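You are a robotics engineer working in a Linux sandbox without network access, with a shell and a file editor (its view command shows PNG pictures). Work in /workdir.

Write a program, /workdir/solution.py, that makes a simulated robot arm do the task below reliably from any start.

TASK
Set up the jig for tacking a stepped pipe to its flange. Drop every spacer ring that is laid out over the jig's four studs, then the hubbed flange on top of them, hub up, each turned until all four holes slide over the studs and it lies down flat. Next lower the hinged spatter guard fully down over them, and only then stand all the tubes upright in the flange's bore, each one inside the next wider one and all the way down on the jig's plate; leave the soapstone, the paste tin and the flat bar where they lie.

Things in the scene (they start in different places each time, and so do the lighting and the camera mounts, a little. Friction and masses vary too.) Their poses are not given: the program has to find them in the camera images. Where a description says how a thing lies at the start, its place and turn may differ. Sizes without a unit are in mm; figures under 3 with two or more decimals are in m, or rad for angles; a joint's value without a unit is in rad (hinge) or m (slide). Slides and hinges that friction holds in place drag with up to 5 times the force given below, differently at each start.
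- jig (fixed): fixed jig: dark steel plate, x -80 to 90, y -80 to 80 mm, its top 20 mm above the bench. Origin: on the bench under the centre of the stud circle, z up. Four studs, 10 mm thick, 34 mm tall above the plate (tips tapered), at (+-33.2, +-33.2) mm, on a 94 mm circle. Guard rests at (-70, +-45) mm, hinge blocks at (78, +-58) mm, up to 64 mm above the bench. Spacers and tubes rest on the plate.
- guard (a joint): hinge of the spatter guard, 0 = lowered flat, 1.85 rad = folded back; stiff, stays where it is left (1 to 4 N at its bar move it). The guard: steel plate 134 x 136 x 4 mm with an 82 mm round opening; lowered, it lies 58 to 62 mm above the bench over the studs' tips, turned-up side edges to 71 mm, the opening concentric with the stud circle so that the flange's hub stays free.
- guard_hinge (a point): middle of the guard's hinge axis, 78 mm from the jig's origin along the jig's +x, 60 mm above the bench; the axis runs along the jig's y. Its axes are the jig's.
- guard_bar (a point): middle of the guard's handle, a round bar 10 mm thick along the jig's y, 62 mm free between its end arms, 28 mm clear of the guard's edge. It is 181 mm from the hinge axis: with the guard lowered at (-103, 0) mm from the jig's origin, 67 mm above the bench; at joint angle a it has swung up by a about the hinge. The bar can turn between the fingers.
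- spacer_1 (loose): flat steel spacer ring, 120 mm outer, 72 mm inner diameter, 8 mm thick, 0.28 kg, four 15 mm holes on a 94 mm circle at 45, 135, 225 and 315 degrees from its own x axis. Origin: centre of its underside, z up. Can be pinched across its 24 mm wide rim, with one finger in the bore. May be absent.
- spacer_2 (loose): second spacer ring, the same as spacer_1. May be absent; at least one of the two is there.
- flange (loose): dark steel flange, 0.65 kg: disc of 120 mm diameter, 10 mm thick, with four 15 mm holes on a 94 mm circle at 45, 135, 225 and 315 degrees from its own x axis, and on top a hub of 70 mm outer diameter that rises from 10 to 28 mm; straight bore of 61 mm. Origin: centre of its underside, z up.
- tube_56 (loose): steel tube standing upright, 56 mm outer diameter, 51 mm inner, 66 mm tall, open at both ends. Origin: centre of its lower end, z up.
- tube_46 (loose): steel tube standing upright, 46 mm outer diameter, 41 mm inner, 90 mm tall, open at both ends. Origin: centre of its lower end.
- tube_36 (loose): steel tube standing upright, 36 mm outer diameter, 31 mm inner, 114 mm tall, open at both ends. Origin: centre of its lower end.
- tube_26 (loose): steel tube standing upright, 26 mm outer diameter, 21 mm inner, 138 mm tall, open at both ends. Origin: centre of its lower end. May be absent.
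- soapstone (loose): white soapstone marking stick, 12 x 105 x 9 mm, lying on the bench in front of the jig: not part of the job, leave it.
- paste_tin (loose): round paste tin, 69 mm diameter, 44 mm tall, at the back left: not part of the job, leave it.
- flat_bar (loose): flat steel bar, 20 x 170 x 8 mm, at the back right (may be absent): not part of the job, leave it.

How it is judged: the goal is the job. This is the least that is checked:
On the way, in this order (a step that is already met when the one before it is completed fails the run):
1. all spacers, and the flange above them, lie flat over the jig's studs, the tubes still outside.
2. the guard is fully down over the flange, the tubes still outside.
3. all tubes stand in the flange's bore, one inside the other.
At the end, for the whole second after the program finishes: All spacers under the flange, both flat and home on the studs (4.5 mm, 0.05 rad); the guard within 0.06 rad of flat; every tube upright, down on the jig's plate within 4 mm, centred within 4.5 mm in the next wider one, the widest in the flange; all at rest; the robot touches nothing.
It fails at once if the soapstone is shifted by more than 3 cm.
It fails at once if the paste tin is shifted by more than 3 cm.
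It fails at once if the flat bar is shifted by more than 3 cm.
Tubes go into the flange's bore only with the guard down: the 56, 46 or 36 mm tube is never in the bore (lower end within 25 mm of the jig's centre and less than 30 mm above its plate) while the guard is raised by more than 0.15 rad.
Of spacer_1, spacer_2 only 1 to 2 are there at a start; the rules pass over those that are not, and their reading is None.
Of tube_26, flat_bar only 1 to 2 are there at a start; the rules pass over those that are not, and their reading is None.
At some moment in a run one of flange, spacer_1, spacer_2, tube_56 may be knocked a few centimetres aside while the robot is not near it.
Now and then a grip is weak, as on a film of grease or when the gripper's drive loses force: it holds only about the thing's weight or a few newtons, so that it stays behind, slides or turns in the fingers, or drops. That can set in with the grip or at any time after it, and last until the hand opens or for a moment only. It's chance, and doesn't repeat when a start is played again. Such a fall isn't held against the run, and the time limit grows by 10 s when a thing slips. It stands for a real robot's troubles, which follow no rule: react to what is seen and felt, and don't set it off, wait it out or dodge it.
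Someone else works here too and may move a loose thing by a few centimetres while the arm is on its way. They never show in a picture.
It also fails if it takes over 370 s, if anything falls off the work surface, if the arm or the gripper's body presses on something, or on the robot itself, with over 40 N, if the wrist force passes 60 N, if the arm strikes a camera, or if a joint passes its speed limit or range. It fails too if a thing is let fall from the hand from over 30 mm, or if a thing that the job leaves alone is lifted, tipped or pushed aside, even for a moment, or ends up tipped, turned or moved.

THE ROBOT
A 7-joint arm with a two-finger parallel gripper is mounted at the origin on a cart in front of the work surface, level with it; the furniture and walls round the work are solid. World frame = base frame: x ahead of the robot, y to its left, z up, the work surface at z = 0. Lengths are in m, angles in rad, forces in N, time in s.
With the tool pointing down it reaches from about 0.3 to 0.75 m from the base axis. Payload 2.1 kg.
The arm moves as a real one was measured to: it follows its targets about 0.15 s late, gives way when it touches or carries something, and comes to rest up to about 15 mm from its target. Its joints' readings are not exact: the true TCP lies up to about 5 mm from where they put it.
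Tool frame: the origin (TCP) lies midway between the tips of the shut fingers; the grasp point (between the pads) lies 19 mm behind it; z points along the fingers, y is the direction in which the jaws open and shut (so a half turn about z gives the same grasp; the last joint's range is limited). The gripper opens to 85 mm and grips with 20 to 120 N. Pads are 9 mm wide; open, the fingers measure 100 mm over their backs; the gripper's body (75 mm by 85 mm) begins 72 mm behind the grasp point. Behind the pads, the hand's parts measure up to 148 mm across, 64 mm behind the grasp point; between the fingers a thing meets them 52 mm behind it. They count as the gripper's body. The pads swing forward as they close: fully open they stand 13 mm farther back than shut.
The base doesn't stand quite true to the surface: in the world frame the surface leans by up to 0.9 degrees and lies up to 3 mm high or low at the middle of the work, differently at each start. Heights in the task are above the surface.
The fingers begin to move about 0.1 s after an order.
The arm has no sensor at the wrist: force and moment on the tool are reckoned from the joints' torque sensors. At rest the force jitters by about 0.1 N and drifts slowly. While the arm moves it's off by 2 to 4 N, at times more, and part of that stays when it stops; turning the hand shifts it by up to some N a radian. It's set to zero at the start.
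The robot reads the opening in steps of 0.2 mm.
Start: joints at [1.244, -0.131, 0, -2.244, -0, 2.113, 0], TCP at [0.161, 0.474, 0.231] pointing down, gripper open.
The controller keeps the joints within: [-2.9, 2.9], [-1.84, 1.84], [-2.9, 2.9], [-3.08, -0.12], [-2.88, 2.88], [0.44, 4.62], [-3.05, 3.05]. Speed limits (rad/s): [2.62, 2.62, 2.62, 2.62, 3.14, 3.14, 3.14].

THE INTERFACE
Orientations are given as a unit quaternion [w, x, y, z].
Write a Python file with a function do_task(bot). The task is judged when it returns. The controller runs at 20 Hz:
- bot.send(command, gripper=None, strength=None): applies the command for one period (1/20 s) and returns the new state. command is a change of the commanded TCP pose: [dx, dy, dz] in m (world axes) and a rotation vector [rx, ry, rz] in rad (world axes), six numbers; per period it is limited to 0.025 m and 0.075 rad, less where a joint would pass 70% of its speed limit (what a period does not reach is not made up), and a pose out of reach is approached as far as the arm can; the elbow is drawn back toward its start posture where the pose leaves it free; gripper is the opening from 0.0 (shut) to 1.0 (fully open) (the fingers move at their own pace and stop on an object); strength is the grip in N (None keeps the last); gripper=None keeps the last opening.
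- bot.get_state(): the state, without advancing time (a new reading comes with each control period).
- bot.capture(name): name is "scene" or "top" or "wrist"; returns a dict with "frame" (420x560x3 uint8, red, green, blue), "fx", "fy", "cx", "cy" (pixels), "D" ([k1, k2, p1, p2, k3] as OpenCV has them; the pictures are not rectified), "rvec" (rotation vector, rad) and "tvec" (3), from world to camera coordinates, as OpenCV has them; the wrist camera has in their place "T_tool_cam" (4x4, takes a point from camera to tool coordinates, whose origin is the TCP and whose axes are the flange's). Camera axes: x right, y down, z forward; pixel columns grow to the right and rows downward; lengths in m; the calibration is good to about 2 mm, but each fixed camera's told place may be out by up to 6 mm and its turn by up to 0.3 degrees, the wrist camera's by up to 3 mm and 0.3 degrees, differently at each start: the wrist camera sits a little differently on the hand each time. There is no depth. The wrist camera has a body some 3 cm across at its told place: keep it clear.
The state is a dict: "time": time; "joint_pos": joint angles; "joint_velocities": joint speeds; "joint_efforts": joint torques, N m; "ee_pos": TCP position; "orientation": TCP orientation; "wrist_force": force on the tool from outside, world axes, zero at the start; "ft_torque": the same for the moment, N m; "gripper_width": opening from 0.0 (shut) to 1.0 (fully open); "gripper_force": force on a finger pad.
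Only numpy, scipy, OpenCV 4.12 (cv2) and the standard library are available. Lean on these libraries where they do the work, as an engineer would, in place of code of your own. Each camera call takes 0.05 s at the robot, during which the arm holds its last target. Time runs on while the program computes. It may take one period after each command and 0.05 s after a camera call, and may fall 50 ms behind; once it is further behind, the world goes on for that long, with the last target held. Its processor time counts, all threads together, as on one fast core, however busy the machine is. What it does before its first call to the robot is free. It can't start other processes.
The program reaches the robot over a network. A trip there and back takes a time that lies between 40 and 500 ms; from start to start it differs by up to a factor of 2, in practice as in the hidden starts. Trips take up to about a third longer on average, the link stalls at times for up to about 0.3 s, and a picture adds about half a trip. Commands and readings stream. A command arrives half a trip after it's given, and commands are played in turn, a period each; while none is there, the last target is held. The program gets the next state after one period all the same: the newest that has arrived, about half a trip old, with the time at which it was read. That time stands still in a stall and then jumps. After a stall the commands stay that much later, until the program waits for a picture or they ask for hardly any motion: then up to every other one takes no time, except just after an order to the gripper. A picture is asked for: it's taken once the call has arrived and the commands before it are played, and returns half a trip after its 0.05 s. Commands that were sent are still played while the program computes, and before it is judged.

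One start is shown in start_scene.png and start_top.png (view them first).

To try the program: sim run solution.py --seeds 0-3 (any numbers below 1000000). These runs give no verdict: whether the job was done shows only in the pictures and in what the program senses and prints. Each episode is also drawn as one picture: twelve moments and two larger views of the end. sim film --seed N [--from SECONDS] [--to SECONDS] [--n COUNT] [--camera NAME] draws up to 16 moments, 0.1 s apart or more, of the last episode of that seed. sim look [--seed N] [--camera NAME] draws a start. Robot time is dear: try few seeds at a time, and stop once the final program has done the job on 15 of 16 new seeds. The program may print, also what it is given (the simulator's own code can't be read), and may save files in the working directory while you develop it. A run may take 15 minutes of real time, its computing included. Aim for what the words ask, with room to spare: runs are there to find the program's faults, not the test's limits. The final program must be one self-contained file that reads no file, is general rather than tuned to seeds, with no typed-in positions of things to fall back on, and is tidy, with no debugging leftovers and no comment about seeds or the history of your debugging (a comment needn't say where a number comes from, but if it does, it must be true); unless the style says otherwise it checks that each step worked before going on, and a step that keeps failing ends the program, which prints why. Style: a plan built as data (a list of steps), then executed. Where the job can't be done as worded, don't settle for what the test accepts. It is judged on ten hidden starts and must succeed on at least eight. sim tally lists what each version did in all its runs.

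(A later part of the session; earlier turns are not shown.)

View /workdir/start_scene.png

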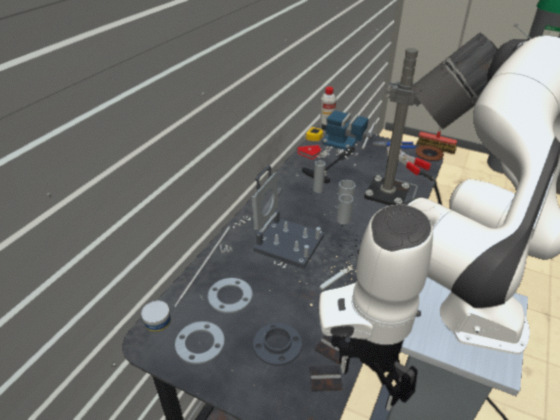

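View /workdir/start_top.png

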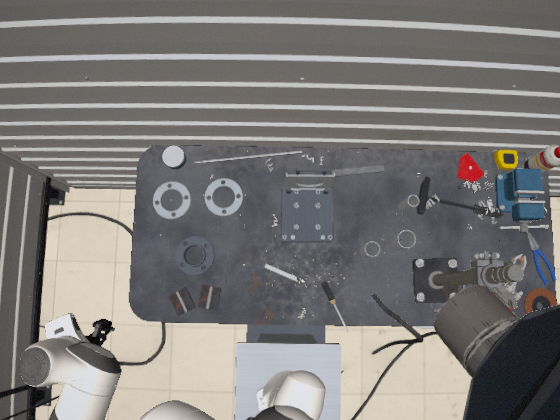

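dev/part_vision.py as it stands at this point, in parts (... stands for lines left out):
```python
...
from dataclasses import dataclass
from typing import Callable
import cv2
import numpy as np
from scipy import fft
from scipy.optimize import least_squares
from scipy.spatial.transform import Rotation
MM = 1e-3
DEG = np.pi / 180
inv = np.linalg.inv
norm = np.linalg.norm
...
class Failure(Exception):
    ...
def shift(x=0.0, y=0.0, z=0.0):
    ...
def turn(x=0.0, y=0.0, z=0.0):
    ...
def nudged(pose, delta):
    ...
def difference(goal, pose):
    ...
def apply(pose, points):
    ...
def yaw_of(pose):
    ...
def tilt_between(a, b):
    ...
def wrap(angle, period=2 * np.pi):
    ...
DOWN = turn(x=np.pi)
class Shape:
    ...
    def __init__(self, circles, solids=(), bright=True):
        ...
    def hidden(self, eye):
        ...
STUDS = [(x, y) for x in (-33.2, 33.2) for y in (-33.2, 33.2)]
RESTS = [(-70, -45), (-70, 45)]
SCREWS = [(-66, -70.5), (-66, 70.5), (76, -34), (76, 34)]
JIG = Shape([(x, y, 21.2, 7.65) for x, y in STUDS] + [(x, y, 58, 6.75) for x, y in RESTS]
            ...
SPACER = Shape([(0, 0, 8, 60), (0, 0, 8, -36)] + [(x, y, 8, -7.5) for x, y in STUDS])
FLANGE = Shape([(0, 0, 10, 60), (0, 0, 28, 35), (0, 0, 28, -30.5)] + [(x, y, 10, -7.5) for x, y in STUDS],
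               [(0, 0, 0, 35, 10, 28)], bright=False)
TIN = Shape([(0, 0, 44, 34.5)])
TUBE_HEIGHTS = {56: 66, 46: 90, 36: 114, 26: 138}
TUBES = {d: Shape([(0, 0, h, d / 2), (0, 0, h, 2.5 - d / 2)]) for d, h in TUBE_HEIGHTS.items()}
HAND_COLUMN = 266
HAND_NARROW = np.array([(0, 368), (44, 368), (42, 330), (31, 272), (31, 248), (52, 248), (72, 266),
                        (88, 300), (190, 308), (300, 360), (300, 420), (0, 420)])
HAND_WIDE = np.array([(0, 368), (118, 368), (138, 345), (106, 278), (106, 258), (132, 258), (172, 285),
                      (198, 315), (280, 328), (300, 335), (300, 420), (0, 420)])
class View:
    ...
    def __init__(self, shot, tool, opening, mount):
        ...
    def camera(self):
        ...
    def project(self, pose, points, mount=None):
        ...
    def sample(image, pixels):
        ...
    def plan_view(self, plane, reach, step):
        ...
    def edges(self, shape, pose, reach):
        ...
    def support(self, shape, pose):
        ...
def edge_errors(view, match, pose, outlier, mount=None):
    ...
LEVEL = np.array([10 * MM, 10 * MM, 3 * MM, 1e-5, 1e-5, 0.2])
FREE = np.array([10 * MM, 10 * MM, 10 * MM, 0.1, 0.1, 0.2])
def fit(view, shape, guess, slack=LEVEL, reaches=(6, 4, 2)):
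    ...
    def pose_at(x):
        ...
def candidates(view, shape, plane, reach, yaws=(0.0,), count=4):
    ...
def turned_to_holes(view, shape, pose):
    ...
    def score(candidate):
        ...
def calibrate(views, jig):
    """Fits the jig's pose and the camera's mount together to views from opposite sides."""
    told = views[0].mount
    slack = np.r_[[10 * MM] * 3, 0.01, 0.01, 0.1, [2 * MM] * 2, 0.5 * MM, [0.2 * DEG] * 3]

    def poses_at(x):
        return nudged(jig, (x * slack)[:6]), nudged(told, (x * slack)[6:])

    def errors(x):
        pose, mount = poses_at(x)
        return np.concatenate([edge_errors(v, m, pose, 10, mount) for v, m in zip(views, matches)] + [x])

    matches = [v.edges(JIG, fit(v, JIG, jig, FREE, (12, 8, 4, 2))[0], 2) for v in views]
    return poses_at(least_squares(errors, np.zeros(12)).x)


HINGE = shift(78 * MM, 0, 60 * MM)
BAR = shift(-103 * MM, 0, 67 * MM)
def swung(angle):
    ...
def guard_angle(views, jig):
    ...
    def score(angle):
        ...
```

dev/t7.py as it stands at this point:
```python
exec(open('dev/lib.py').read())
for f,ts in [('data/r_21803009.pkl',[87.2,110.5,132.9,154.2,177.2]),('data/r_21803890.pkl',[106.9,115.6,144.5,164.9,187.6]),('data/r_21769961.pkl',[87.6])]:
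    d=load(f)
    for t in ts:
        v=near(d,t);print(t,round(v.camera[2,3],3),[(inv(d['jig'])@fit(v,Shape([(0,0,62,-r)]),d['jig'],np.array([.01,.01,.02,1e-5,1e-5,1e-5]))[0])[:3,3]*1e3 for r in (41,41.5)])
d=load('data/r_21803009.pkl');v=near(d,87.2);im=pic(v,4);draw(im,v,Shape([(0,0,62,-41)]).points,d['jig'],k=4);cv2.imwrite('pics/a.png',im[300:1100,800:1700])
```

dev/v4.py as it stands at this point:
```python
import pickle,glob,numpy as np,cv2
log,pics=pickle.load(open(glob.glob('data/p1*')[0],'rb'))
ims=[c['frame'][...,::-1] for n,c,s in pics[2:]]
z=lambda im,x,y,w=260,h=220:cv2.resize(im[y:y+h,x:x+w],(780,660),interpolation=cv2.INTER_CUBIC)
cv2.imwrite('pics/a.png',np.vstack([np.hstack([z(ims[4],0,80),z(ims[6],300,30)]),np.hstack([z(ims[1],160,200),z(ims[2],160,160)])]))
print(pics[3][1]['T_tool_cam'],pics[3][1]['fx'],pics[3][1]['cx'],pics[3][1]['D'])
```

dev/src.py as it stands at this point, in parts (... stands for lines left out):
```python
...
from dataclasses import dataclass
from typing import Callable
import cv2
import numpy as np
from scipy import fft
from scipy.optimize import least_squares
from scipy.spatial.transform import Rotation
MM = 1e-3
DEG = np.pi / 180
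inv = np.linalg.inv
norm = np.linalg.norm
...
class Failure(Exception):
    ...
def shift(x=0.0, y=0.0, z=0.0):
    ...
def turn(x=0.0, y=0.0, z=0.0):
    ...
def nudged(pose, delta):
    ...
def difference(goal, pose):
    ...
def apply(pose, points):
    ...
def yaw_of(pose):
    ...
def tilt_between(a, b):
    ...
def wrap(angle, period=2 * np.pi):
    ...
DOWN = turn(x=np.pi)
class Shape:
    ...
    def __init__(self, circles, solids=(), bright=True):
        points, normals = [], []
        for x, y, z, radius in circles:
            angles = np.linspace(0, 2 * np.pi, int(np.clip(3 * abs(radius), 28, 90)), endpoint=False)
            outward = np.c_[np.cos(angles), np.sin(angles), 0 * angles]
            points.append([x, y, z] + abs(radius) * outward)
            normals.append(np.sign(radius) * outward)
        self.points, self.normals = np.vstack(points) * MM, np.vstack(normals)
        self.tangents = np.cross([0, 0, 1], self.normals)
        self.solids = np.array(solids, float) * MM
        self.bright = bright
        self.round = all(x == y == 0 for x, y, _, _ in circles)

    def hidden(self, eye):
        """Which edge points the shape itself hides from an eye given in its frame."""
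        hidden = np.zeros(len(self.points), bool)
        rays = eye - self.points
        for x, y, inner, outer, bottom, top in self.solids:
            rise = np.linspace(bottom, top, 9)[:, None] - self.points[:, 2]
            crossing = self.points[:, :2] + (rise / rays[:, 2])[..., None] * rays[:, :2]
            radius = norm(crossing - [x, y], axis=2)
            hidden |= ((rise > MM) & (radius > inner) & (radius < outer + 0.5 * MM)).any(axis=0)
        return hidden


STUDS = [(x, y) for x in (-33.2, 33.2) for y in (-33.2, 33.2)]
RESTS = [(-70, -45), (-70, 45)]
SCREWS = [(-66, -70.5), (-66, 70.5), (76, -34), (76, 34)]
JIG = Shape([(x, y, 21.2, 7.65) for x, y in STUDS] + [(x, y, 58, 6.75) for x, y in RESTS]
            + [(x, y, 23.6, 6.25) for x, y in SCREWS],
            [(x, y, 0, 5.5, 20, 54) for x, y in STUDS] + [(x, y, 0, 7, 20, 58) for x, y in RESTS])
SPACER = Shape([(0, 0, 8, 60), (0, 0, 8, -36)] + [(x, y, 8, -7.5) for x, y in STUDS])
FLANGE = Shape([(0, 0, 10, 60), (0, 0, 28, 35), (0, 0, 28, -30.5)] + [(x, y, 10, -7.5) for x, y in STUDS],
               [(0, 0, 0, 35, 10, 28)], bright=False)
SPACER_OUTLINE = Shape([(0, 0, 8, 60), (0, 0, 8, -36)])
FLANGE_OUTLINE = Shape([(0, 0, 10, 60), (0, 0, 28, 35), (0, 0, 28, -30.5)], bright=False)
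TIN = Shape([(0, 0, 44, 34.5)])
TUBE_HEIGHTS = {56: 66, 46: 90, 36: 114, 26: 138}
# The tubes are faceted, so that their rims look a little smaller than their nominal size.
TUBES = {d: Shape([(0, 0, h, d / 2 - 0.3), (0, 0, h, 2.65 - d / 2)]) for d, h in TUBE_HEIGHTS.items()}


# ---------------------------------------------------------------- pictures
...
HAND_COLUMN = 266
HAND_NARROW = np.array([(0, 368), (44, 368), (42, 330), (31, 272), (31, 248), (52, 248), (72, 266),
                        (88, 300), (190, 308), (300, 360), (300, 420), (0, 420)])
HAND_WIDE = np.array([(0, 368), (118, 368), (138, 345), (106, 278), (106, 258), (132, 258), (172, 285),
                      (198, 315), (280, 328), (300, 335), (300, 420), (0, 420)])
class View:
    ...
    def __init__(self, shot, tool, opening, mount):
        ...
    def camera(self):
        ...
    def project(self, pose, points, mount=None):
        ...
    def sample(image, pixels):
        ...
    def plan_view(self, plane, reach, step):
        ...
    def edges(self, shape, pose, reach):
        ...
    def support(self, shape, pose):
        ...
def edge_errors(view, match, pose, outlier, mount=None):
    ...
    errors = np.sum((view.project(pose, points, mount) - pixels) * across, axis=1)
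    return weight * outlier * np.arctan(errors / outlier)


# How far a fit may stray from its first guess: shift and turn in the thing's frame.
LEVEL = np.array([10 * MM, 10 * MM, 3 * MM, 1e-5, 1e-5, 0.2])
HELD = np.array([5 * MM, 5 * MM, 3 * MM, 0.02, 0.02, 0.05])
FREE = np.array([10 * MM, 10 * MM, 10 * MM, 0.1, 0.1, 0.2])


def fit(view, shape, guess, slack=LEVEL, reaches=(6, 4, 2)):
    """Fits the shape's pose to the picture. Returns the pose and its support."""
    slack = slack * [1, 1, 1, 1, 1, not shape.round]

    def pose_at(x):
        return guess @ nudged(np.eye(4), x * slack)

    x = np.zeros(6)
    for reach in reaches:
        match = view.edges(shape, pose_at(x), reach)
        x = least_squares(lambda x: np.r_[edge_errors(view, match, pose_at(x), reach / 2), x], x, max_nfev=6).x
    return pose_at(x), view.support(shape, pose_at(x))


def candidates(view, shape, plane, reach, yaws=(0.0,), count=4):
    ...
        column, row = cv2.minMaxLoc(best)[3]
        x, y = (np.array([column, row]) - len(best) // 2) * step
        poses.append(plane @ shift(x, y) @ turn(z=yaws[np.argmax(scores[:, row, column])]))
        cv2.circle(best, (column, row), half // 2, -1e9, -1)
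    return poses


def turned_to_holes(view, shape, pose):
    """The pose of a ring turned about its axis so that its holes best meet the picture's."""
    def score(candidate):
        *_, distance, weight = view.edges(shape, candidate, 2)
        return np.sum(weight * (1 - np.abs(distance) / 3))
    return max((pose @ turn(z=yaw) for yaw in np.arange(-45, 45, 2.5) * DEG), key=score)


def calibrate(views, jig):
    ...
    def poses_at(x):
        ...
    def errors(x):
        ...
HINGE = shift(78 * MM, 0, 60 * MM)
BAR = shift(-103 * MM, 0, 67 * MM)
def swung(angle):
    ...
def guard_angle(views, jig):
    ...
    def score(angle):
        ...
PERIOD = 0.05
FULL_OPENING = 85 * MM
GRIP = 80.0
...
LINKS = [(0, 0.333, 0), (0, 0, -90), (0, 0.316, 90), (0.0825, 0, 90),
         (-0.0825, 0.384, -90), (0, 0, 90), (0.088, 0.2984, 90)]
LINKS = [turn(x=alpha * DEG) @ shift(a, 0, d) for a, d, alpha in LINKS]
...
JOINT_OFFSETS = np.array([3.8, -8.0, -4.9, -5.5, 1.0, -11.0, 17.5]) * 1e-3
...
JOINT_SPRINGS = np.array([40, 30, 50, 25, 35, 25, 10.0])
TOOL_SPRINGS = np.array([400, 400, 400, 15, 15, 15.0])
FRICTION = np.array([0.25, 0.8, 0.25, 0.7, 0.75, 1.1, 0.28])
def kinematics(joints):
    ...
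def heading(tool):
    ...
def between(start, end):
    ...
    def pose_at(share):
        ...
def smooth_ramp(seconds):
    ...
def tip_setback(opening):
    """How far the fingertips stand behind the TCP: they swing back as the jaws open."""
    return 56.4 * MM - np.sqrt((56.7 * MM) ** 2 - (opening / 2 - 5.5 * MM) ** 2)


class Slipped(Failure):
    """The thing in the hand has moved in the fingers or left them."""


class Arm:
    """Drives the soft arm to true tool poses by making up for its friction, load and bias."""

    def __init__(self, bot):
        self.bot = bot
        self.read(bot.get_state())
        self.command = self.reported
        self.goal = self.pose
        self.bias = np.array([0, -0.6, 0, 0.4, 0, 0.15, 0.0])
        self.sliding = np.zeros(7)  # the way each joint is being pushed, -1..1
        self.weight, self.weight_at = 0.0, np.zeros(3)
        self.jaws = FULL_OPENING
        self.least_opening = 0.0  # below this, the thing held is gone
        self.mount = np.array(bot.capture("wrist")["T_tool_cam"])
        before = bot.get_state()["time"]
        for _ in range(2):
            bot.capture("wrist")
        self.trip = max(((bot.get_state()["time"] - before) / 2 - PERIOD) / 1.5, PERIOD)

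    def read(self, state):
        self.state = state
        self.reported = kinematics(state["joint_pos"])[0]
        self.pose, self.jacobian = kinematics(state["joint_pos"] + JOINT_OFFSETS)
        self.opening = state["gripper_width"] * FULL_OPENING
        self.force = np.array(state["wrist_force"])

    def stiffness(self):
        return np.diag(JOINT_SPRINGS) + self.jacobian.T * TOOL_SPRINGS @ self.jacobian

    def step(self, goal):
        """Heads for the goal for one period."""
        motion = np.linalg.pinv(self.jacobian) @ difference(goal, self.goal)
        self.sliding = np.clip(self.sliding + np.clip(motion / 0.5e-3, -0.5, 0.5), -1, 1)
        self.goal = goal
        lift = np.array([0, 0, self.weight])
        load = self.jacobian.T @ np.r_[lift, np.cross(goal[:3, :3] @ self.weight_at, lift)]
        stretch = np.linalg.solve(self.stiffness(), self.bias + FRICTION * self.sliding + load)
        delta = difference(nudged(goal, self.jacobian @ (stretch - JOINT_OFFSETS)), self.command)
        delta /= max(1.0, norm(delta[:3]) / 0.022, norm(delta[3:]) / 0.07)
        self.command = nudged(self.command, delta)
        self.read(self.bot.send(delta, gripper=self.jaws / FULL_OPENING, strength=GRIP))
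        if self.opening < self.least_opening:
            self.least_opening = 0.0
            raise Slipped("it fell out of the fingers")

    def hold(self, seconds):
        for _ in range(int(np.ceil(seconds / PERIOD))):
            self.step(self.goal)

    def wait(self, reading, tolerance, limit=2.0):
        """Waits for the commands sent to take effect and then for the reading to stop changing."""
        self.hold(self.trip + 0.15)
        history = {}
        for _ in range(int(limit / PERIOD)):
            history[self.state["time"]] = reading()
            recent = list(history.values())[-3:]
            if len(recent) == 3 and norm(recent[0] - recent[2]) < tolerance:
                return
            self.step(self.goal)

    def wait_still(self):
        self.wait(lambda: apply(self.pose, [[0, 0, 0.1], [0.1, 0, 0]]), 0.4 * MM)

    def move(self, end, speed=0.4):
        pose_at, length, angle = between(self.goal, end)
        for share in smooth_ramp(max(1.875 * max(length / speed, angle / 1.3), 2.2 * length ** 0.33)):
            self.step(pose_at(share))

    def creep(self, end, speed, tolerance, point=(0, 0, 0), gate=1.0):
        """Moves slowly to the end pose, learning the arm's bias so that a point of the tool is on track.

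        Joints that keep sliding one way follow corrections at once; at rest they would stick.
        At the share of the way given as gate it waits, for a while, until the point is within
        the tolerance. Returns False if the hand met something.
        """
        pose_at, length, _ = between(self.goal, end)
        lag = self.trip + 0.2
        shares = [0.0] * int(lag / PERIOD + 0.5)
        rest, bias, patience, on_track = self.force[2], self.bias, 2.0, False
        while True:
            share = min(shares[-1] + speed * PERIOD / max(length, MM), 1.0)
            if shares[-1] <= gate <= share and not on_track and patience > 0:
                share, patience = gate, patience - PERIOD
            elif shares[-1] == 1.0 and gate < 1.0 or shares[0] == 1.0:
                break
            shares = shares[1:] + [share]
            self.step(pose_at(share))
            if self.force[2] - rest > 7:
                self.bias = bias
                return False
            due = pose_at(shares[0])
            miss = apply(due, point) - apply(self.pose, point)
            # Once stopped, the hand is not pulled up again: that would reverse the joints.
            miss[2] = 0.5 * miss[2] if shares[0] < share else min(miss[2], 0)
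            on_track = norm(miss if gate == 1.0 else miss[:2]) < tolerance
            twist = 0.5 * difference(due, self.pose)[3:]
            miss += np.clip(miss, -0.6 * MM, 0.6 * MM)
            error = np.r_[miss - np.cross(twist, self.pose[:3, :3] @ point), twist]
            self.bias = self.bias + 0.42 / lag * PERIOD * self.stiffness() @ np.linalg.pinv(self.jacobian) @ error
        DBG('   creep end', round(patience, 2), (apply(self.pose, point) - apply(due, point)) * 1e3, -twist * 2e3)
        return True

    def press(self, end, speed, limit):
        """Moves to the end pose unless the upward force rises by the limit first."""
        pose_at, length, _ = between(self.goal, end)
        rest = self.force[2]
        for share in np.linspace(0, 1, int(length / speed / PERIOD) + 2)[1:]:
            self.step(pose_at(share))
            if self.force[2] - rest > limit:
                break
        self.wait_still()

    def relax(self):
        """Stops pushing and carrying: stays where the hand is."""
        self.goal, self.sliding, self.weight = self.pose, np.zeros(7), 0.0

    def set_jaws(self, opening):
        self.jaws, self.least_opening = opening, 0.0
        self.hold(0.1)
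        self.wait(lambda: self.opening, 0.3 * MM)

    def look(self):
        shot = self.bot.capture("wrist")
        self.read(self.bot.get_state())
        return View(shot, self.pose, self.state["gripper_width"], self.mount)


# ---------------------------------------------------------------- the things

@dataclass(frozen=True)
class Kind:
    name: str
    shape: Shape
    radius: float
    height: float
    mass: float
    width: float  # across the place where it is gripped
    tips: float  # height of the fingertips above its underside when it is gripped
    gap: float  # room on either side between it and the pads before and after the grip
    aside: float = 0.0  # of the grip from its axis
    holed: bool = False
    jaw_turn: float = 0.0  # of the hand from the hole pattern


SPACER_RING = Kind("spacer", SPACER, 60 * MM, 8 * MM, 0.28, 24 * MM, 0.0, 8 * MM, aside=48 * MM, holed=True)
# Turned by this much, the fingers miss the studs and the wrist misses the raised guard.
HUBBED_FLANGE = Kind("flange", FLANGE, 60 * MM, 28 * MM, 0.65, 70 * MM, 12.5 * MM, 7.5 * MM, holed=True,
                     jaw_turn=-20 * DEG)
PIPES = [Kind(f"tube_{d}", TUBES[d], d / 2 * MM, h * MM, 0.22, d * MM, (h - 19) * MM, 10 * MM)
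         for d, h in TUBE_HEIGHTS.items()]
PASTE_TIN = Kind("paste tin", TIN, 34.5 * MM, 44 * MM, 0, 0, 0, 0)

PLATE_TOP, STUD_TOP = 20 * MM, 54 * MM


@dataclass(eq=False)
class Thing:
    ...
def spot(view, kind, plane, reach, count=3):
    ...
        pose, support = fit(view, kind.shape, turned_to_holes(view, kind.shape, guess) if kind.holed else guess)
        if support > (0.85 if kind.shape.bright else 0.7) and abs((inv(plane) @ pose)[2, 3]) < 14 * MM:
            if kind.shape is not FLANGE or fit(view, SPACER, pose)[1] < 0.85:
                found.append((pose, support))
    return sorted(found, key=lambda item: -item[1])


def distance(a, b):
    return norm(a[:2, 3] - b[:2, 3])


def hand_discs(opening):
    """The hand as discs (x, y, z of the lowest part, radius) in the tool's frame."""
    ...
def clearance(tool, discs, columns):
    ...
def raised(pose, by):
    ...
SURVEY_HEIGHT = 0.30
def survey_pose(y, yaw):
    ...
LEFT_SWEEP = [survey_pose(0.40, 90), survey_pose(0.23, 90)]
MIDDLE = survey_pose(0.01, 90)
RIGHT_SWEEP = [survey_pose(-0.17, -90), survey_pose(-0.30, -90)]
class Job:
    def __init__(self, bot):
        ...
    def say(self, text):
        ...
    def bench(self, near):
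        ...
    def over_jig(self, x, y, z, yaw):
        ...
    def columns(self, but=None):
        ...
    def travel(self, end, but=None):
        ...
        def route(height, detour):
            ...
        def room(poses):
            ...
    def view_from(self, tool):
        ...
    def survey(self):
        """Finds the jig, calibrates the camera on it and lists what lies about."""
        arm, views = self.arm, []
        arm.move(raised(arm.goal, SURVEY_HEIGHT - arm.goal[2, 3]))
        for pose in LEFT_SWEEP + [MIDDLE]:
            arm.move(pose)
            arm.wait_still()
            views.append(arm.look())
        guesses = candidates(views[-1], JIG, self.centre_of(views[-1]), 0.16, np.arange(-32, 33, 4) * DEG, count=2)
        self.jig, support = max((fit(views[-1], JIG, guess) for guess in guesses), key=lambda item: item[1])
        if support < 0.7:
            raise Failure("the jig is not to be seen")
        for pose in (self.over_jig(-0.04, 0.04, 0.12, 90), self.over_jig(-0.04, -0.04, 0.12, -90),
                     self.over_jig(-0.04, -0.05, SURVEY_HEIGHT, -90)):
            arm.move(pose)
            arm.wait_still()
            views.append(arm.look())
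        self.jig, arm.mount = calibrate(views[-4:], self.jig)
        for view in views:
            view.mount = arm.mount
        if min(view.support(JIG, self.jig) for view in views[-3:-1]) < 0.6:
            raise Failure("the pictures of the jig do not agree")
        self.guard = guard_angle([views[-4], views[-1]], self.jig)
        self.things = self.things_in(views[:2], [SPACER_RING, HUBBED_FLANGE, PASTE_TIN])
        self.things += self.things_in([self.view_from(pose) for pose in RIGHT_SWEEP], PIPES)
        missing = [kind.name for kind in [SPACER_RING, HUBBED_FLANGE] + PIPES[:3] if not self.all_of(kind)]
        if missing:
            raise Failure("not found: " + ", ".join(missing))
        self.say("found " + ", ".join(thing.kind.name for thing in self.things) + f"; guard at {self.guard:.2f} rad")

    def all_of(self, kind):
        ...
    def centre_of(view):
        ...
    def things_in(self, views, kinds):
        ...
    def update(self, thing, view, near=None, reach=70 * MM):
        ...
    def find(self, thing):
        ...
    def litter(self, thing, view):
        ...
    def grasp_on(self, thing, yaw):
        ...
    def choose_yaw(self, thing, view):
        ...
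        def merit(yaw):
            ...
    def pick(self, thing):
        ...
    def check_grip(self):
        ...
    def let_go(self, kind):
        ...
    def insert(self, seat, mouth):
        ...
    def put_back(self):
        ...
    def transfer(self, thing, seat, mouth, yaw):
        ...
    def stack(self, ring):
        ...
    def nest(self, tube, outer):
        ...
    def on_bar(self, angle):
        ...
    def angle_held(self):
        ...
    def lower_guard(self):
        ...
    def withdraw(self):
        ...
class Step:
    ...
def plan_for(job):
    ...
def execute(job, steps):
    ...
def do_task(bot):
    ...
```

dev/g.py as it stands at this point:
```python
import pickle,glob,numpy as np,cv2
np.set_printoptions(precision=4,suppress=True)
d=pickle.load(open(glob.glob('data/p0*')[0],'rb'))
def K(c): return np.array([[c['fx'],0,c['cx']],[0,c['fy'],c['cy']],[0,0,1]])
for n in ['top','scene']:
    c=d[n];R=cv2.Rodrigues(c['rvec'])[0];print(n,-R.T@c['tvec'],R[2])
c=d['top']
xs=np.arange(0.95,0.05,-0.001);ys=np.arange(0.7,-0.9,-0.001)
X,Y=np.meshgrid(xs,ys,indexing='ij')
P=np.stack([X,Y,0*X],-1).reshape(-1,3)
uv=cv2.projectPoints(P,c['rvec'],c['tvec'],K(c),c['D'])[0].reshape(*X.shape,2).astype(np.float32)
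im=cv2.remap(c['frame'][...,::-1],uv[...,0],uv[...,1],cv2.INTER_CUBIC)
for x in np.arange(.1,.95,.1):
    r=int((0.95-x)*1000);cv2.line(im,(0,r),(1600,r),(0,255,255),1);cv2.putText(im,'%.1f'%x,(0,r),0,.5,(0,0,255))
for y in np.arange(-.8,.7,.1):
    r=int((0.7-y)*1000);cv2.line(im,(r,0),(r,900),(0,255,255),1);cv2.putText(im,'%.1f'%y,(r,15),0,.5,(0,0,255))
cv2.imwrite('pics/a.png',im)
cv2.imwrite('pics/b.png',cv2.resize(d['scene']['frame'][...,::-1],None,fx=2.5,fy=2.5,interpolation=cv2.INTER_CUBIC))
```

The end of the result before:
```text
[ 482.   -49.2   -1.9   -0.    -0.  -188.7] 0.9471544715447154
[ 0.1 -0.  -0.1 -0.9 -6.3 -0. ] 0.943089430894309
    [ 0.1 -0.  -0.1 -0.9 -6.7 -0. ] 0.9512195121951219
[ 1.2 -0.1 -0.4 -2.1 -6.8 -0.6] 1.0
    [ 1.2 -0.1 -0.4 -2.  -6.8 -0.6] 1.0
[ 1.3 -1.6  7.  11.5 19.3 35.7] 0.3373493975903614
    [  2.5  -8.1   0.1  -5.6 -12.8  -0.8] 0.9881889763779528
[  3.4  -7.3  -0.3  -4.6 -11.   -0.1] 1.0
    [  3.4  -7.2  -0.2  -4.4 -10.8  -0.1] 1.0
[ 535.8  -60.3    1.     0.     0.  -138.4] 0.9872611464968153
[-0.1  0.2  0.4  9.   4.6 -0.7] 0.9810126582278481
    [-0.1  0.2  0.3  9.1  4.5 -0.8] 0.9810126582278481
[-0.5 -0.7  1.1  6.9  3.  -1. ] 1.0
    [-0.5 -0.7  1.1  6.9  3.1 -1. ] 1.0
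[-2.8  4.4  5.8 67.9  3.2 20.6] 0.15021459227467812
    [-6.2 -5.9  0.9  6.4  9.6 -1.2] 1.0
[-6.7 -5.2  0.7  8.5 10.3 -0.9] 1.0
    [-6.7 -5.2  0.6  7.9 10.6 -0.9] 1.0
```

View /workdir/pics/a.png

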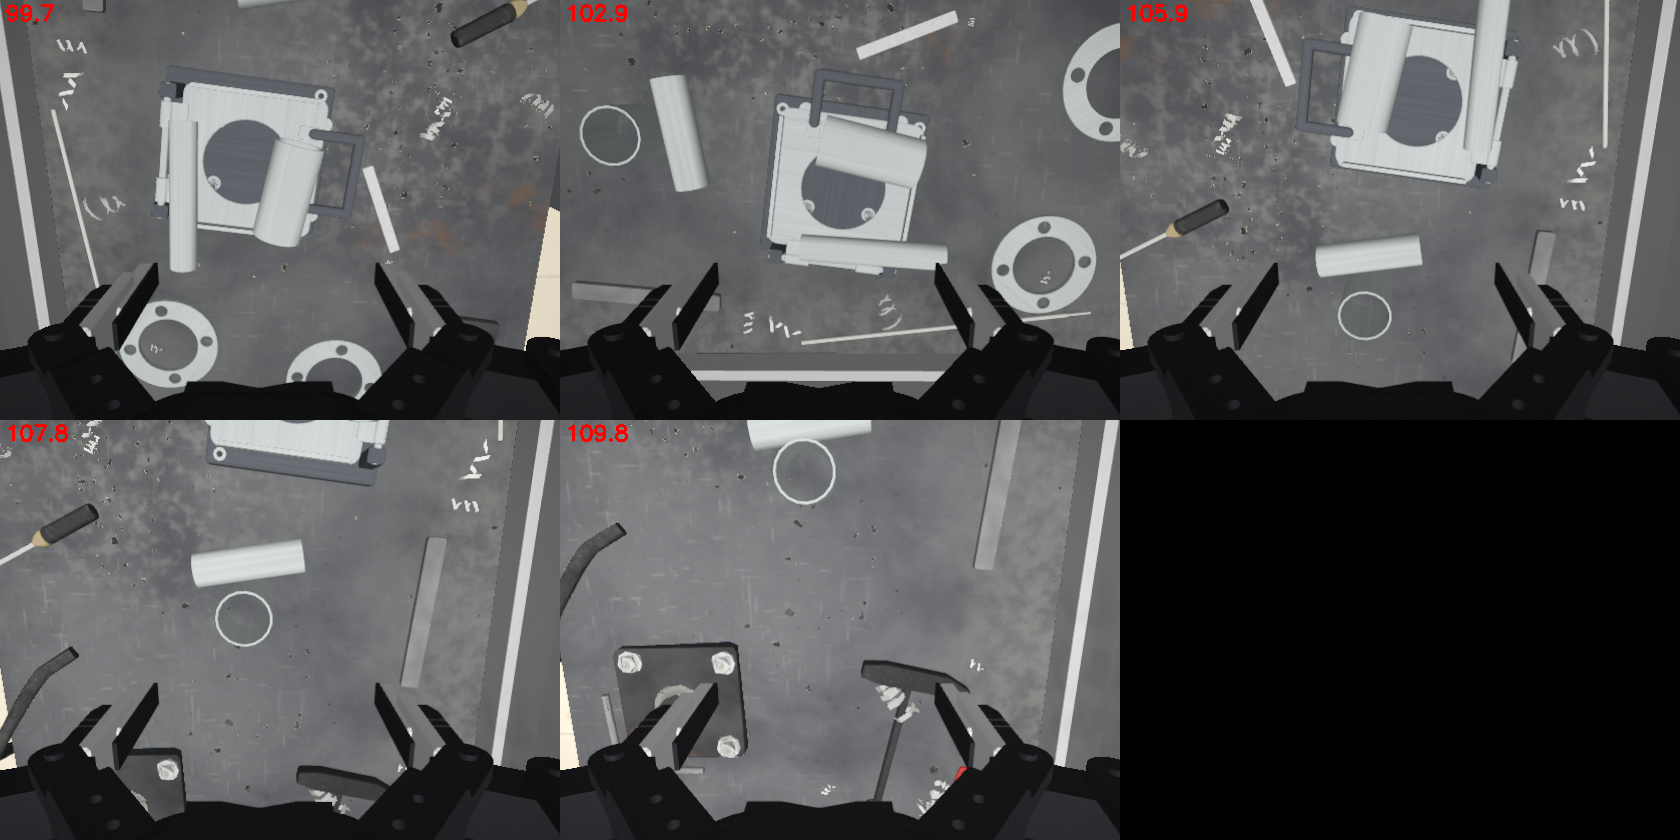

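```bash
cd /workdir; python3 - <<'E'
exec(open('dev/ed.py').read())
R("fit(v, JIG, jig, FREE, (12, 8, 4, 2))[0], 2)","fit(v, JIG, candidates(v, JIG, jig, 25 * MM, count=1)[0], FREE, (4, 3, 2))[0], 2)")
W()
E
sim run dev/drop_rings.py --seeds 11 > o1.txt; cat o1.txt; f=$(grep -o 'data/\S*pkl' o1.txt); python3 - <<E
exec(open('dev/lib.py').read())
import re
d=load('$f');T=sorted(d['V']);ts=[float(x) for x in re.findall(r'dropped \S+ (\S+)',open('o1.txt').read())]
cv2.imwrite('pics/a.png',np.hstack([np.vstack([pic(d['V'][u]) for u in [u for u in T if u>t][:2]]) for t in ts]));print([[u for u in T if u>t][:2] for t in ts])
E
```

View /workdir/pics/a.png

```text
seed 11: ran (72.48 s, 2.17 s of it while the program computed)
  peaks (forces smoothed over 0.04 s; joint_speed as a share of its limit): {'wrist_N': 25.51, 'joint_speed': 0.39}; upsets: ['tube_56 knocked at 23.2 s']
  printed:
      24.2 s  found spacer, flange, paste tin, tube_56, tube_46, tube_36, tube_26; guard at 1.64 rad
      33.3          creep end 1.9 [ 0.2 -0.2  1. ] [-2.6  1.9  3.1]
      35.5       closed 19.026 0.852 [ 1.7 -0.2 -0.1  0.  -0.  -0.1] [-5.2 -3.  20.8]
      37.2       grip [ 0.   0.   0.2  1.1  2.8 -0. ] 0.856 [-1.3 47.8  2.4] [6.5 1.  0. ]
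    dropped spacer 40.625
      55.7          creep end 2.0 [0.3 1.  0.3] [ 1.5  3.7 -3.4]
      56.6       closed 65.712 1.082 [ 1.3  2.1 -0.  -0.1  0.   5.3] [-1.6 -1.1  3.1]
      58.3       grip [ 0.  -0.   0.   0.4  1.5  0.4] 1.064 [-1.6 -0.3  5.6] [-3.2 -3.3  0. ]
    dropped flange 62.6917
    data/r_21918424.pkl trip 0.18053333333333332
seed 11 drawn, picture: /workdir/pics/film_17_11.png
1 run
[[44.1, 47.3], [67.9, 71.1]]
```

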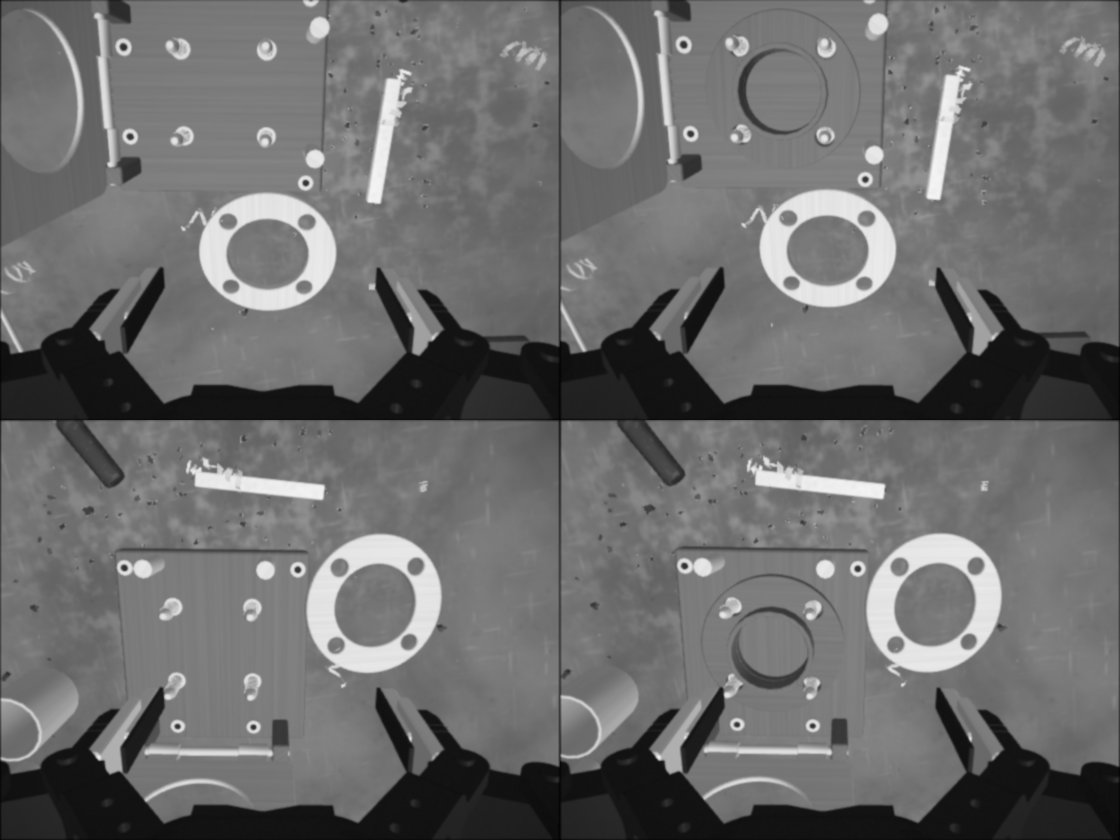

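```bash
cd /workdir; cp dev/src.py dev/src_v1.py; python3 - <<'E'
exec(open('dev/ed.py').read())
# ---- shapes
R('''STUDS = [''','''class LyingTube(Shape):
    """The outline of a tube that lies along x, the origin under its middle (sizes in mm)."""

    def __init__(self, diameter, length):
        radius = diameter / 2
        along, around = np.linspace(-0.47, 0.47, 40) * length, np.linspace(-1.1, 1.1, 16)
        points, normals = [], []
        for side in (-1, 1):
            points += [(x, side * (radius - 0.7), radius) for x in along]
            points += [(side * length / 2, radius * np.sin(a), radius * (1 + np.cos(a))) for a in around]
            normals += [(0, side, 0)] * len(along) + [(side, 0, 0)] * len(around)
        self.points, self.normals = np.array(points) * MM, np.array(normals, float)
        self.tangents = np.cross([0, 0, 1], self.normals)
        self.levels = np.full(len(points), radius * MM)
        self.solids, self.bright, self.round = (), True, False


STUDS = [''')
R("        self.solids = np.array(solids, float) * MM\n","        self.levels = self.points[:, 2]\n        self.solids = np.array(solids, float) * MM\n")
B("def fit(view","def turned_to_holes",'''def fit(views, shape, guess, slack=LEVEL, reaches=(6, 4, 2)):
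    """Fits the shape's pose to a view or a list of views. Returns the pose and its least support."""
    views = views if isinstance(views, list) else [views]
    slack = slack * [1, 1, 1, 1, 1, not shape.round]

    def pose_at(x):
        return guess @ nudged(np.eye(4), x * slack)

    def errors(x):
        pose = pose_at(x)
        return np.concatenate([edge_errors(v, m, pose, reach / 2) for v, m in zip(views, matches)] + [x])

    x = np.zeros(6)
    for reach in reaches:
        matches = [view.edges(shape, pose_at(x), reach) for view in views]
        x = least_squares(errors, x, max_nfev=6).x
    return pose_at(x), min(view.support(shape, pose_at(x)) for view in views)


def candidates(view, shape, plane, reach, turns=(np.eye(4),), count=4):
    """The likeliest poses of a shape on a plane, within reach of the plane's origin.

    Correlates the directions of the picture's edges with the shape's, for each of the turns.
    """
    step = 1.25 * MM
    half = int(norm(shape.points[:, :2], axis=1).max() / step) + 2
    power = 1 if shape.bright else 2
    eye = (inv(plane) @ view.camera)[:3, 3]
    spectra = [0] * len(turns)
    for level in np.unique(shape.levels):
        grey, free = view.plan_view(plane @ shift(z=level), reach + half * step, step)
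        slope = cv2.Sobel(grey, -1, 1, 0) + 1j * cv2.Sobel(grey, -1, 0, 1)
        field = slope / np.sqrt(np.abs(slope) ** 2 + 0.25 ** 2) * (free > 0.9)
        spectrum = fft.fft2(field ** power, [fft.next_fast_len(len(grey))] * 2)
        for i, rotation in enumerate(turns):
            rays = apply(rotation, shape.points[shape.levels == level]) - eye
            cells = np.round((eye + rays * (level - eye[2]) / rays[:, 2:]) / step).astype(int)
            inward = -apply(rotation, shape.normals[shape.levels == level]) @ [1, 1j, 0]
            template = np.zeros_like(spectrum)
            np.add.at(template, (cells[:, 1], cells[:, 0]), inward ** power)
            spectra[i] += spectrum * fft.fft2(template).conj()
    scores = fft.ifft2(spectra).real[:, half:len(grey) - half, half:len(grey) - half]
    best, poses = scores.max(axis=0), []
    for _ in range(count):
        column, row = cv2.minMaxLoc(best)[3]
        x, y = (np.array([column, row]) - len(best) // 2) * step
        poses.append(plane @ shift(x, y) @ turns[np.argmax(scores[:, row, column])])
        cv2.circle(best, (column, row), half // 2, -1e9, -1)
    return poses


def yaws(first, last, step):
    return [turn(z=yaw * DEG) for yaw in range(first, last + 1, step)]


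TILTS = [turn(tilt * DEG * np.cos(a), tilt * DEG * np.sin(a)) for tilt, count in ((0, 1), (11, 6), (22, 12), (33, 14))
         for a in np.linspace(0, 2 * np.pi, count, endpoint=False)]


''')
R("(pose @ turn(z=yaw) for yaw in np.arange(-45, 45, 2.5) * DEG)","(pose @ rotation for rotation in yaws(-45, 44, 3))")
R("np.arange(-32, 33, 4) * DEG","yaws(-32, 32, 4)")
R("FREE = np.array([10 * MM, 10 * MM, 10 * MM, 0.1, 0.1, 0.2])","FREE = np.array([10 * MM, 10 * MM, 10 * MM, 0.1, 0.1, 0.2])\nLYING = np.array([10 * MM, 10 * MM, 10 * MM, 1e-5, 0.1, 0.2])")
B("def spot(","def distance(",'''def is_ring(view, kind, pose):
    """Tells the two kinds of ring apart, whose outlines are alike: spacers are bright, the flange is not."""
    around = np.linspace(0, 2 * np.pi, 40)
    pixels = view.project(pose, np.c_[57 * np.cos(around), 57 * np.sin(around), np.full(40, 9)] * MM)
    face = view.sample(view.grey, pixels)[view.sample(view.free, pixels) > 0.5]
    return len(face) > 0 and (np.median(face) > 1.3) == kind.shape.bright


def spot(view, kind, plane, reach, count=3):
    """Poses and supports of the things of a kind that stand on a plane near its origin, best first."""
    found = []
    for guess in candidates(view, OUTLINES.get(kind.shape, kind.shape), plane, reach, count=count):
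        pose, support = fit(view, kind.shape, turned_to_holes(view, kind.shape, guess) if kind.holed else guess)
        if support > (0.7 if kind.holed else 0.8) and abs((inv(plane) @ pose)[2, 3]) < 14 * MM:
            if not kind.holed or is_ring(view, kind, pose):
                found.append((pose, support))
    return sorted(found, key=lambda item: -item[1])


def spot_tilted(view, kind, bench, reach):
    """Poses and supports that might be a ring's which rests on something, level or not."""
    outline, found = OUTLINES[kind.shape], []
    for height in (10, 28, 46, 62):
        for guess in candidates(view, outline, bench @ shift(z=height * MM), reach, TILTS, count=2):
            guess = turned_to_holes(view, kind.shape, fit(view, outline, guess, FREE, (8, 4))[0])
            found.append(fit(view, kind.shape, guess, FREE))
    return [(pose, support) for pose, support in found if is_ring(view, kind, pose)]


def spot_lying(view, kind, bench, reach):
    """Poses and supports that might be a tube's which lies on the bench or on the guard."""
    return [fit(view, kind.lying, guess, LYING) for height in (0, 66)
            for guess in candidates(view, kind.lying, bench @ shift(z=height * MM), reach, yaws(0, 176, 4), count=3)]


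''')
R("SPACER_OUTLINE = Shape([(0, 0, 8, 60), (0, 0, 8, -36)])\nFLANGE_OUTLINE = Shape([(0, 0, 10, 60), (0, 0, 28, 35), (0, 0, 28, -30.5)], bright=False)\n","OUTLINES = {SPACER: Shape([(0, 0, 8, 60), (0, 0, 8, -36)]),\n            FLANGE: Shape([(0, 0, 10, 60), (0, 0, 28, 35), (0, 0, 28, -30.5)], bright=False)}\n")
R("    jaw_turn: float = 0.0  # of the hand from the hole pattern\n","    jaw_turn: float = 0.0  # of the hand from the hole pattern\n    lying: Shape = None  # how it looks when it has fallen over\n")
R("(h - 19) * MM, 10 * MM)\n","(h - 19) * MM, 10 * MM,\n              lying=LyingTube(d, h))\n")
W()
E
cat > dev/t10.py <<'E'
exec(open('dev/lib.py').read())
d=load('data/r_21900988.pkl');J=d['jig'];ims=[]
def bench(p):return J@shift(*(inv(J)@p)[:2,3])
for t,t2 in ((99.7,102.9),(102.9,105.9),(105.9,102.9)):
    v=near(d,t);im=pic(v)
    for k in PIPES:
        t0=time.process_time();r=sorted(spot_lying(v,k,bench(Job.centre_of(v)),.2),key=lambda a:-a[1]);print(t,k.name,round(time.process_time()-t0,1))
        for p,s in r[:3]:
            q,s2=fit([v,near(d,t2)],k.lying,p,LYING,(10,6,4,2));print('    ',difference(inv(J)@p,np.eye(4))*1e3,round(s,2),'|',difference(inv(J)@q,np.eye(4))*1e3,round(s2,2))
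            if s2>.55:draw(im,v,k.lying.points,q)
    ims.append(im)
cv2.imwrite('pics/a.png',np.hstack(ims))
for f in sorted(glob.glob('data/r_218*'))+['data/r_21918424.pkl']:
    d=load(f)
    if not d['things']:continue
    J=d['jig'];T=sorted(d['V']);o=[]
    for t in T[:2]:
        v=d['V'][t]
        for k in (SPACER_RING,HUBBED_FLANGE):
            for p,s in spot(v,k,bench(Job.centre_of(v)),.22):
                a=np.linspace(0,6.28,40);px=v.project(p,np.c_[57*np.cos(a),57*np.sin(a),9+0*a]*MM)
                o.append('%s %.2f/%.2f'%(k.name[0],s,np.median(v.sample(v.grey,px)[v.sample(v.free,px)>.5])))
    print(o)
v=near(d,35.5);im=pic(v,2);p=fit(v,SPACER,v.tool@shift(-.0013,.0478,.0024)@DOWN,HELD)[0]
pts,px,ac,dist,w=v.edges(SPACER,p,2)
for u,a in zip(px,(abs(dist)<.9)&(w>.15)):cv2.circle(im,tuple(int(x*2) for x in u),2,(0,255,0) if a else (0,0,255),-1)
cv2.imwrite('pics/b.png',im)
E
python3 dev/t10.py
```

View /workdir/pics/a.png

View /workdir/pics/b.png

```text
99.7 tube_56 2.0
     [ -50.2   14.9  -20.   -16.7   18.6 1470.6] 0.71 | [ -50.2   16.2  -17.2    5.1   -5.  1499.6] 0.17
     [ -46.7   51.3    1.8   41.   -45.6 1529.2] 0.63 | [ -42.8   38.2   37.2   75.7  -83.9 1579.3] 0.26
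     [ 162.4   79.8   71.1  298.1 -250.1 1918.4] 0.48 | [ 153.8   93.7   81.8  592.  -494.9 2037. ] 0.02
99.7 tube_46 0.8
     [ -42.5   15.    65.4  -43.1   44.6 1491.2] 0.68 | [ -41.6   15.8   63.5  -35.6   35.1 1460.4] 0.51
     [ -42.5   27.3   35.5  -11.8   13.1 1479.6] 0.57 | [ -41.6   15.9   63.2  -32.8   35.8 1459. ] 0.52
     [ -43.2   10.    50.7   10.3  -11.5 1439.1] 0.49 | [ -42.1   15.9   64.6  -21.4   24.3 1478.7] 0.5
99.7 tube_36 1.4
     [  71.8    4.2    6.8 -126.3  122.  1613.3] 0.55 | [  69.    -1.4   25.1 -200.8  190.4 1585.8] 0.19
     [ 10.6 -49.5   8.8  -0.   -8.5   0.8] 0.5 | [ -2.2 -50.6  49.7  -0.   71.4  -2.1] 0.42
     [  57.7   44.7   70.9   28.9  -27.9 1663.2] 0.5 | [  58.4   48.7   65.2   97.6  -91.  1676.7] 0.43
99.7 tube_26 0.9
     [  56.5   43.5   53.8   81.2  -73.1 1662.5] 0.78 | [  54.3   36.3   69.1   88.1  -80.  1670.6] 0.6
     [  59.3   52.3   36.2   51.9  -50.1 1653.6] 0.71 | [  54.5   36.5   68.7   89.7  -85.8 1671.3] 0.61
     [  62.4   23.4   30.1   61.5  -59.4 1654.5] 0.62 | [  55.9   20.9   67.6   73.8  -71.3 1664.6] 0.53
102.9 tube_56 0.6
     [ -41.9   37.    38.7   68.4  -70.9 1523.6] 0.65 | [ -41.9   40.1   39.5  117.8 -123.7 1536.7] 0.37
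     [ -42.    16.2   27.8  295.8 -306.3 1537.1] 0.62 | [ -42.7   17.    33.5  312.4 -317.5 1516.8] 0.29
     [ -51.6   24.6   90.    56.6  -62.9 1503.4] 0.54 | [ -45.8   29.6   58.9   12.1  -15.2 1503.8] 0.36
102.9 tube_46 1.3
     [ -38.4   20.7   44.8  -22.9   25.4 1462.1] 0.7 | [ -41.2   15.6   61.4  -45.2   49.8 1439.8] 0.51
     [ -39.6   11.4   47.3  -12.1   14.4 1459.3] 0.62 | [ -41.2   15.6   61.4  -44.5   50.3 1439.7] 0.51
     [ -12.6   43.7   62.   -88.3    3.1 3076.9] 0.47 | [ -17.    42.6   67.9   31.7    1.  3117. ] 0.27
102.9 tube_36 0.7
     [ -25.8 -173.5    1.8   -2.9   20.5  270.2] 0.98 | [ -24.4 -173.3    1.6    4.   -28.5  288.2] 0.97
     [  87.7    6.9  -11.1    1.8   -1.7 1624.1] 0.62 | [  70.    -4.3   30.3 -261.9  248.5 1471. ] 0.23
     [  17.8   -4.7   84.4   15.5  -14.  1638.2] 0.48 | [  23.9   -6.2   76.  -108.5  102.1 1630.1] 0.2
102.9 tube_26 2.3
     [  51.3   20.4   82.3 -116.   104.5 1591.4] 0.68 | [  54.6   22.4   74.1  -30.1   26.4 1648.2] 0.52
     [  67.4   49.    30.7   12.9  -12.5 1641.4] 0.68 | [  53.2   48.8   70.   103.9  -97.7 1674.5] 0.58
     [ -17.5 -124.9  130.3  -10.2   72.7  250.3] 0.66 | [ -17.1 -124.9  125.2   -5.2   45.6  292.5] 0.12
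105.9 tube_56 0.6
     [ -48.6    7.1   -9.3  155.9 -161.5 1478.8] 0.62 | [ -42.6   14.7   33.   231.4 -249.9 1508.2] 0.33
     [ -45.4   44.9    9.8  120.  -124.2 1525. ] 0.62 | [ -41.9   40.8   39.3  127.  -132.9 1534.9] 0.36
     [ 173.8   79.7   53.4  195.1 -163.7 1898.9] 0.52 | [ 167.3   93.3   60.   286.4 -236.7 1940.8] 0.0
105.9 tube_46 0.6
     [ -41.6   25.4   81.1  178.2 -184.5 1491.6] 0.62 | [ -42.3   16.8   65.6   -0.4   10.  1485.1] 0.46
     [ -42.2   20.5   37.2  -23.3   25.9 1478.8] 0.56 | [ -41.9   15.6   63.9  -37.5   41.1 1465.3] 0.49
     [-10.3  43.1  66.3  -0.   -5.6  -4.5] 0.55 | [-13.1  43.7  61.7  -0.  -35.2 -26.1] 0.35
105.9 tube_36 0.6
     [ -22.5 -170.7    7.3   12.8  -91.2  312.3] 0.96 | [ -24.2 -173.2    1.8    5.1  -35.7  290.3] 0.96
     [ -20.8 -167.    15.2   21.2 -150.6  334.4] 0.95 | [ -24.  -172.9    2.4    6.5  -45.1  294.1] 0.96
     [  68.3   10.5   23.3   55.6  -53.7 1657.7] 0.58 | [  63.8   13.1   49.7  225.5 -210.7 1672.5] 0.25
105.9 tube_26 0.9
     [ -47.9 -130.8  129.5   10.1  -72.   305.1] 0.79 | [ -49.1 -136.2  122.2   -5.1   30.6  290.7] 0.21
     [ -2.1 -55.8  23.5  -0.  -14.7   3.6] 0.62 | [ -9.3 -56.2  53.5  -0.1 202.  -35.3] 0.41
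     [   2.7 -117.   128.2  -13.1   93.6  241.4] 0.58 | [   1.8 -124.   114.     1.    -5.4  286.7] 0.22
['s 1.00/1.82', 's 1.00/1.91', 'f 0.93/0.98']
['s 1.00/1.92', 's 1.00/1.85', 'f 1.25/0.91', 's 1.00/1.91', 's 1.00/1.90', 'f 1.08/1.00']
['s 1.00/1.82', 's 1.00/1.78', 's 1.00/1.80', 's 1.00/1.77', 'f 1.11/1.13']
['s 1.00/1.85', 'f 0.72/0.97', 's 1.00/1.83', 's 1.00/1.85', 'f 0.95/1.01']
['s 1.00/1.76', 's 1.00/1.76', 'f 0.80/0.92', 's 1.00/1.84', 's 1.00/1.84', 'f 0.97/0.99']
['s 1.00/1.98', 's 1.00/2.00', 's 1.00/2.00', 'f 0.89/0.98']
['f 0.82/1.01', 's 1.00/2.02', 'f 1.11/1.07']
```

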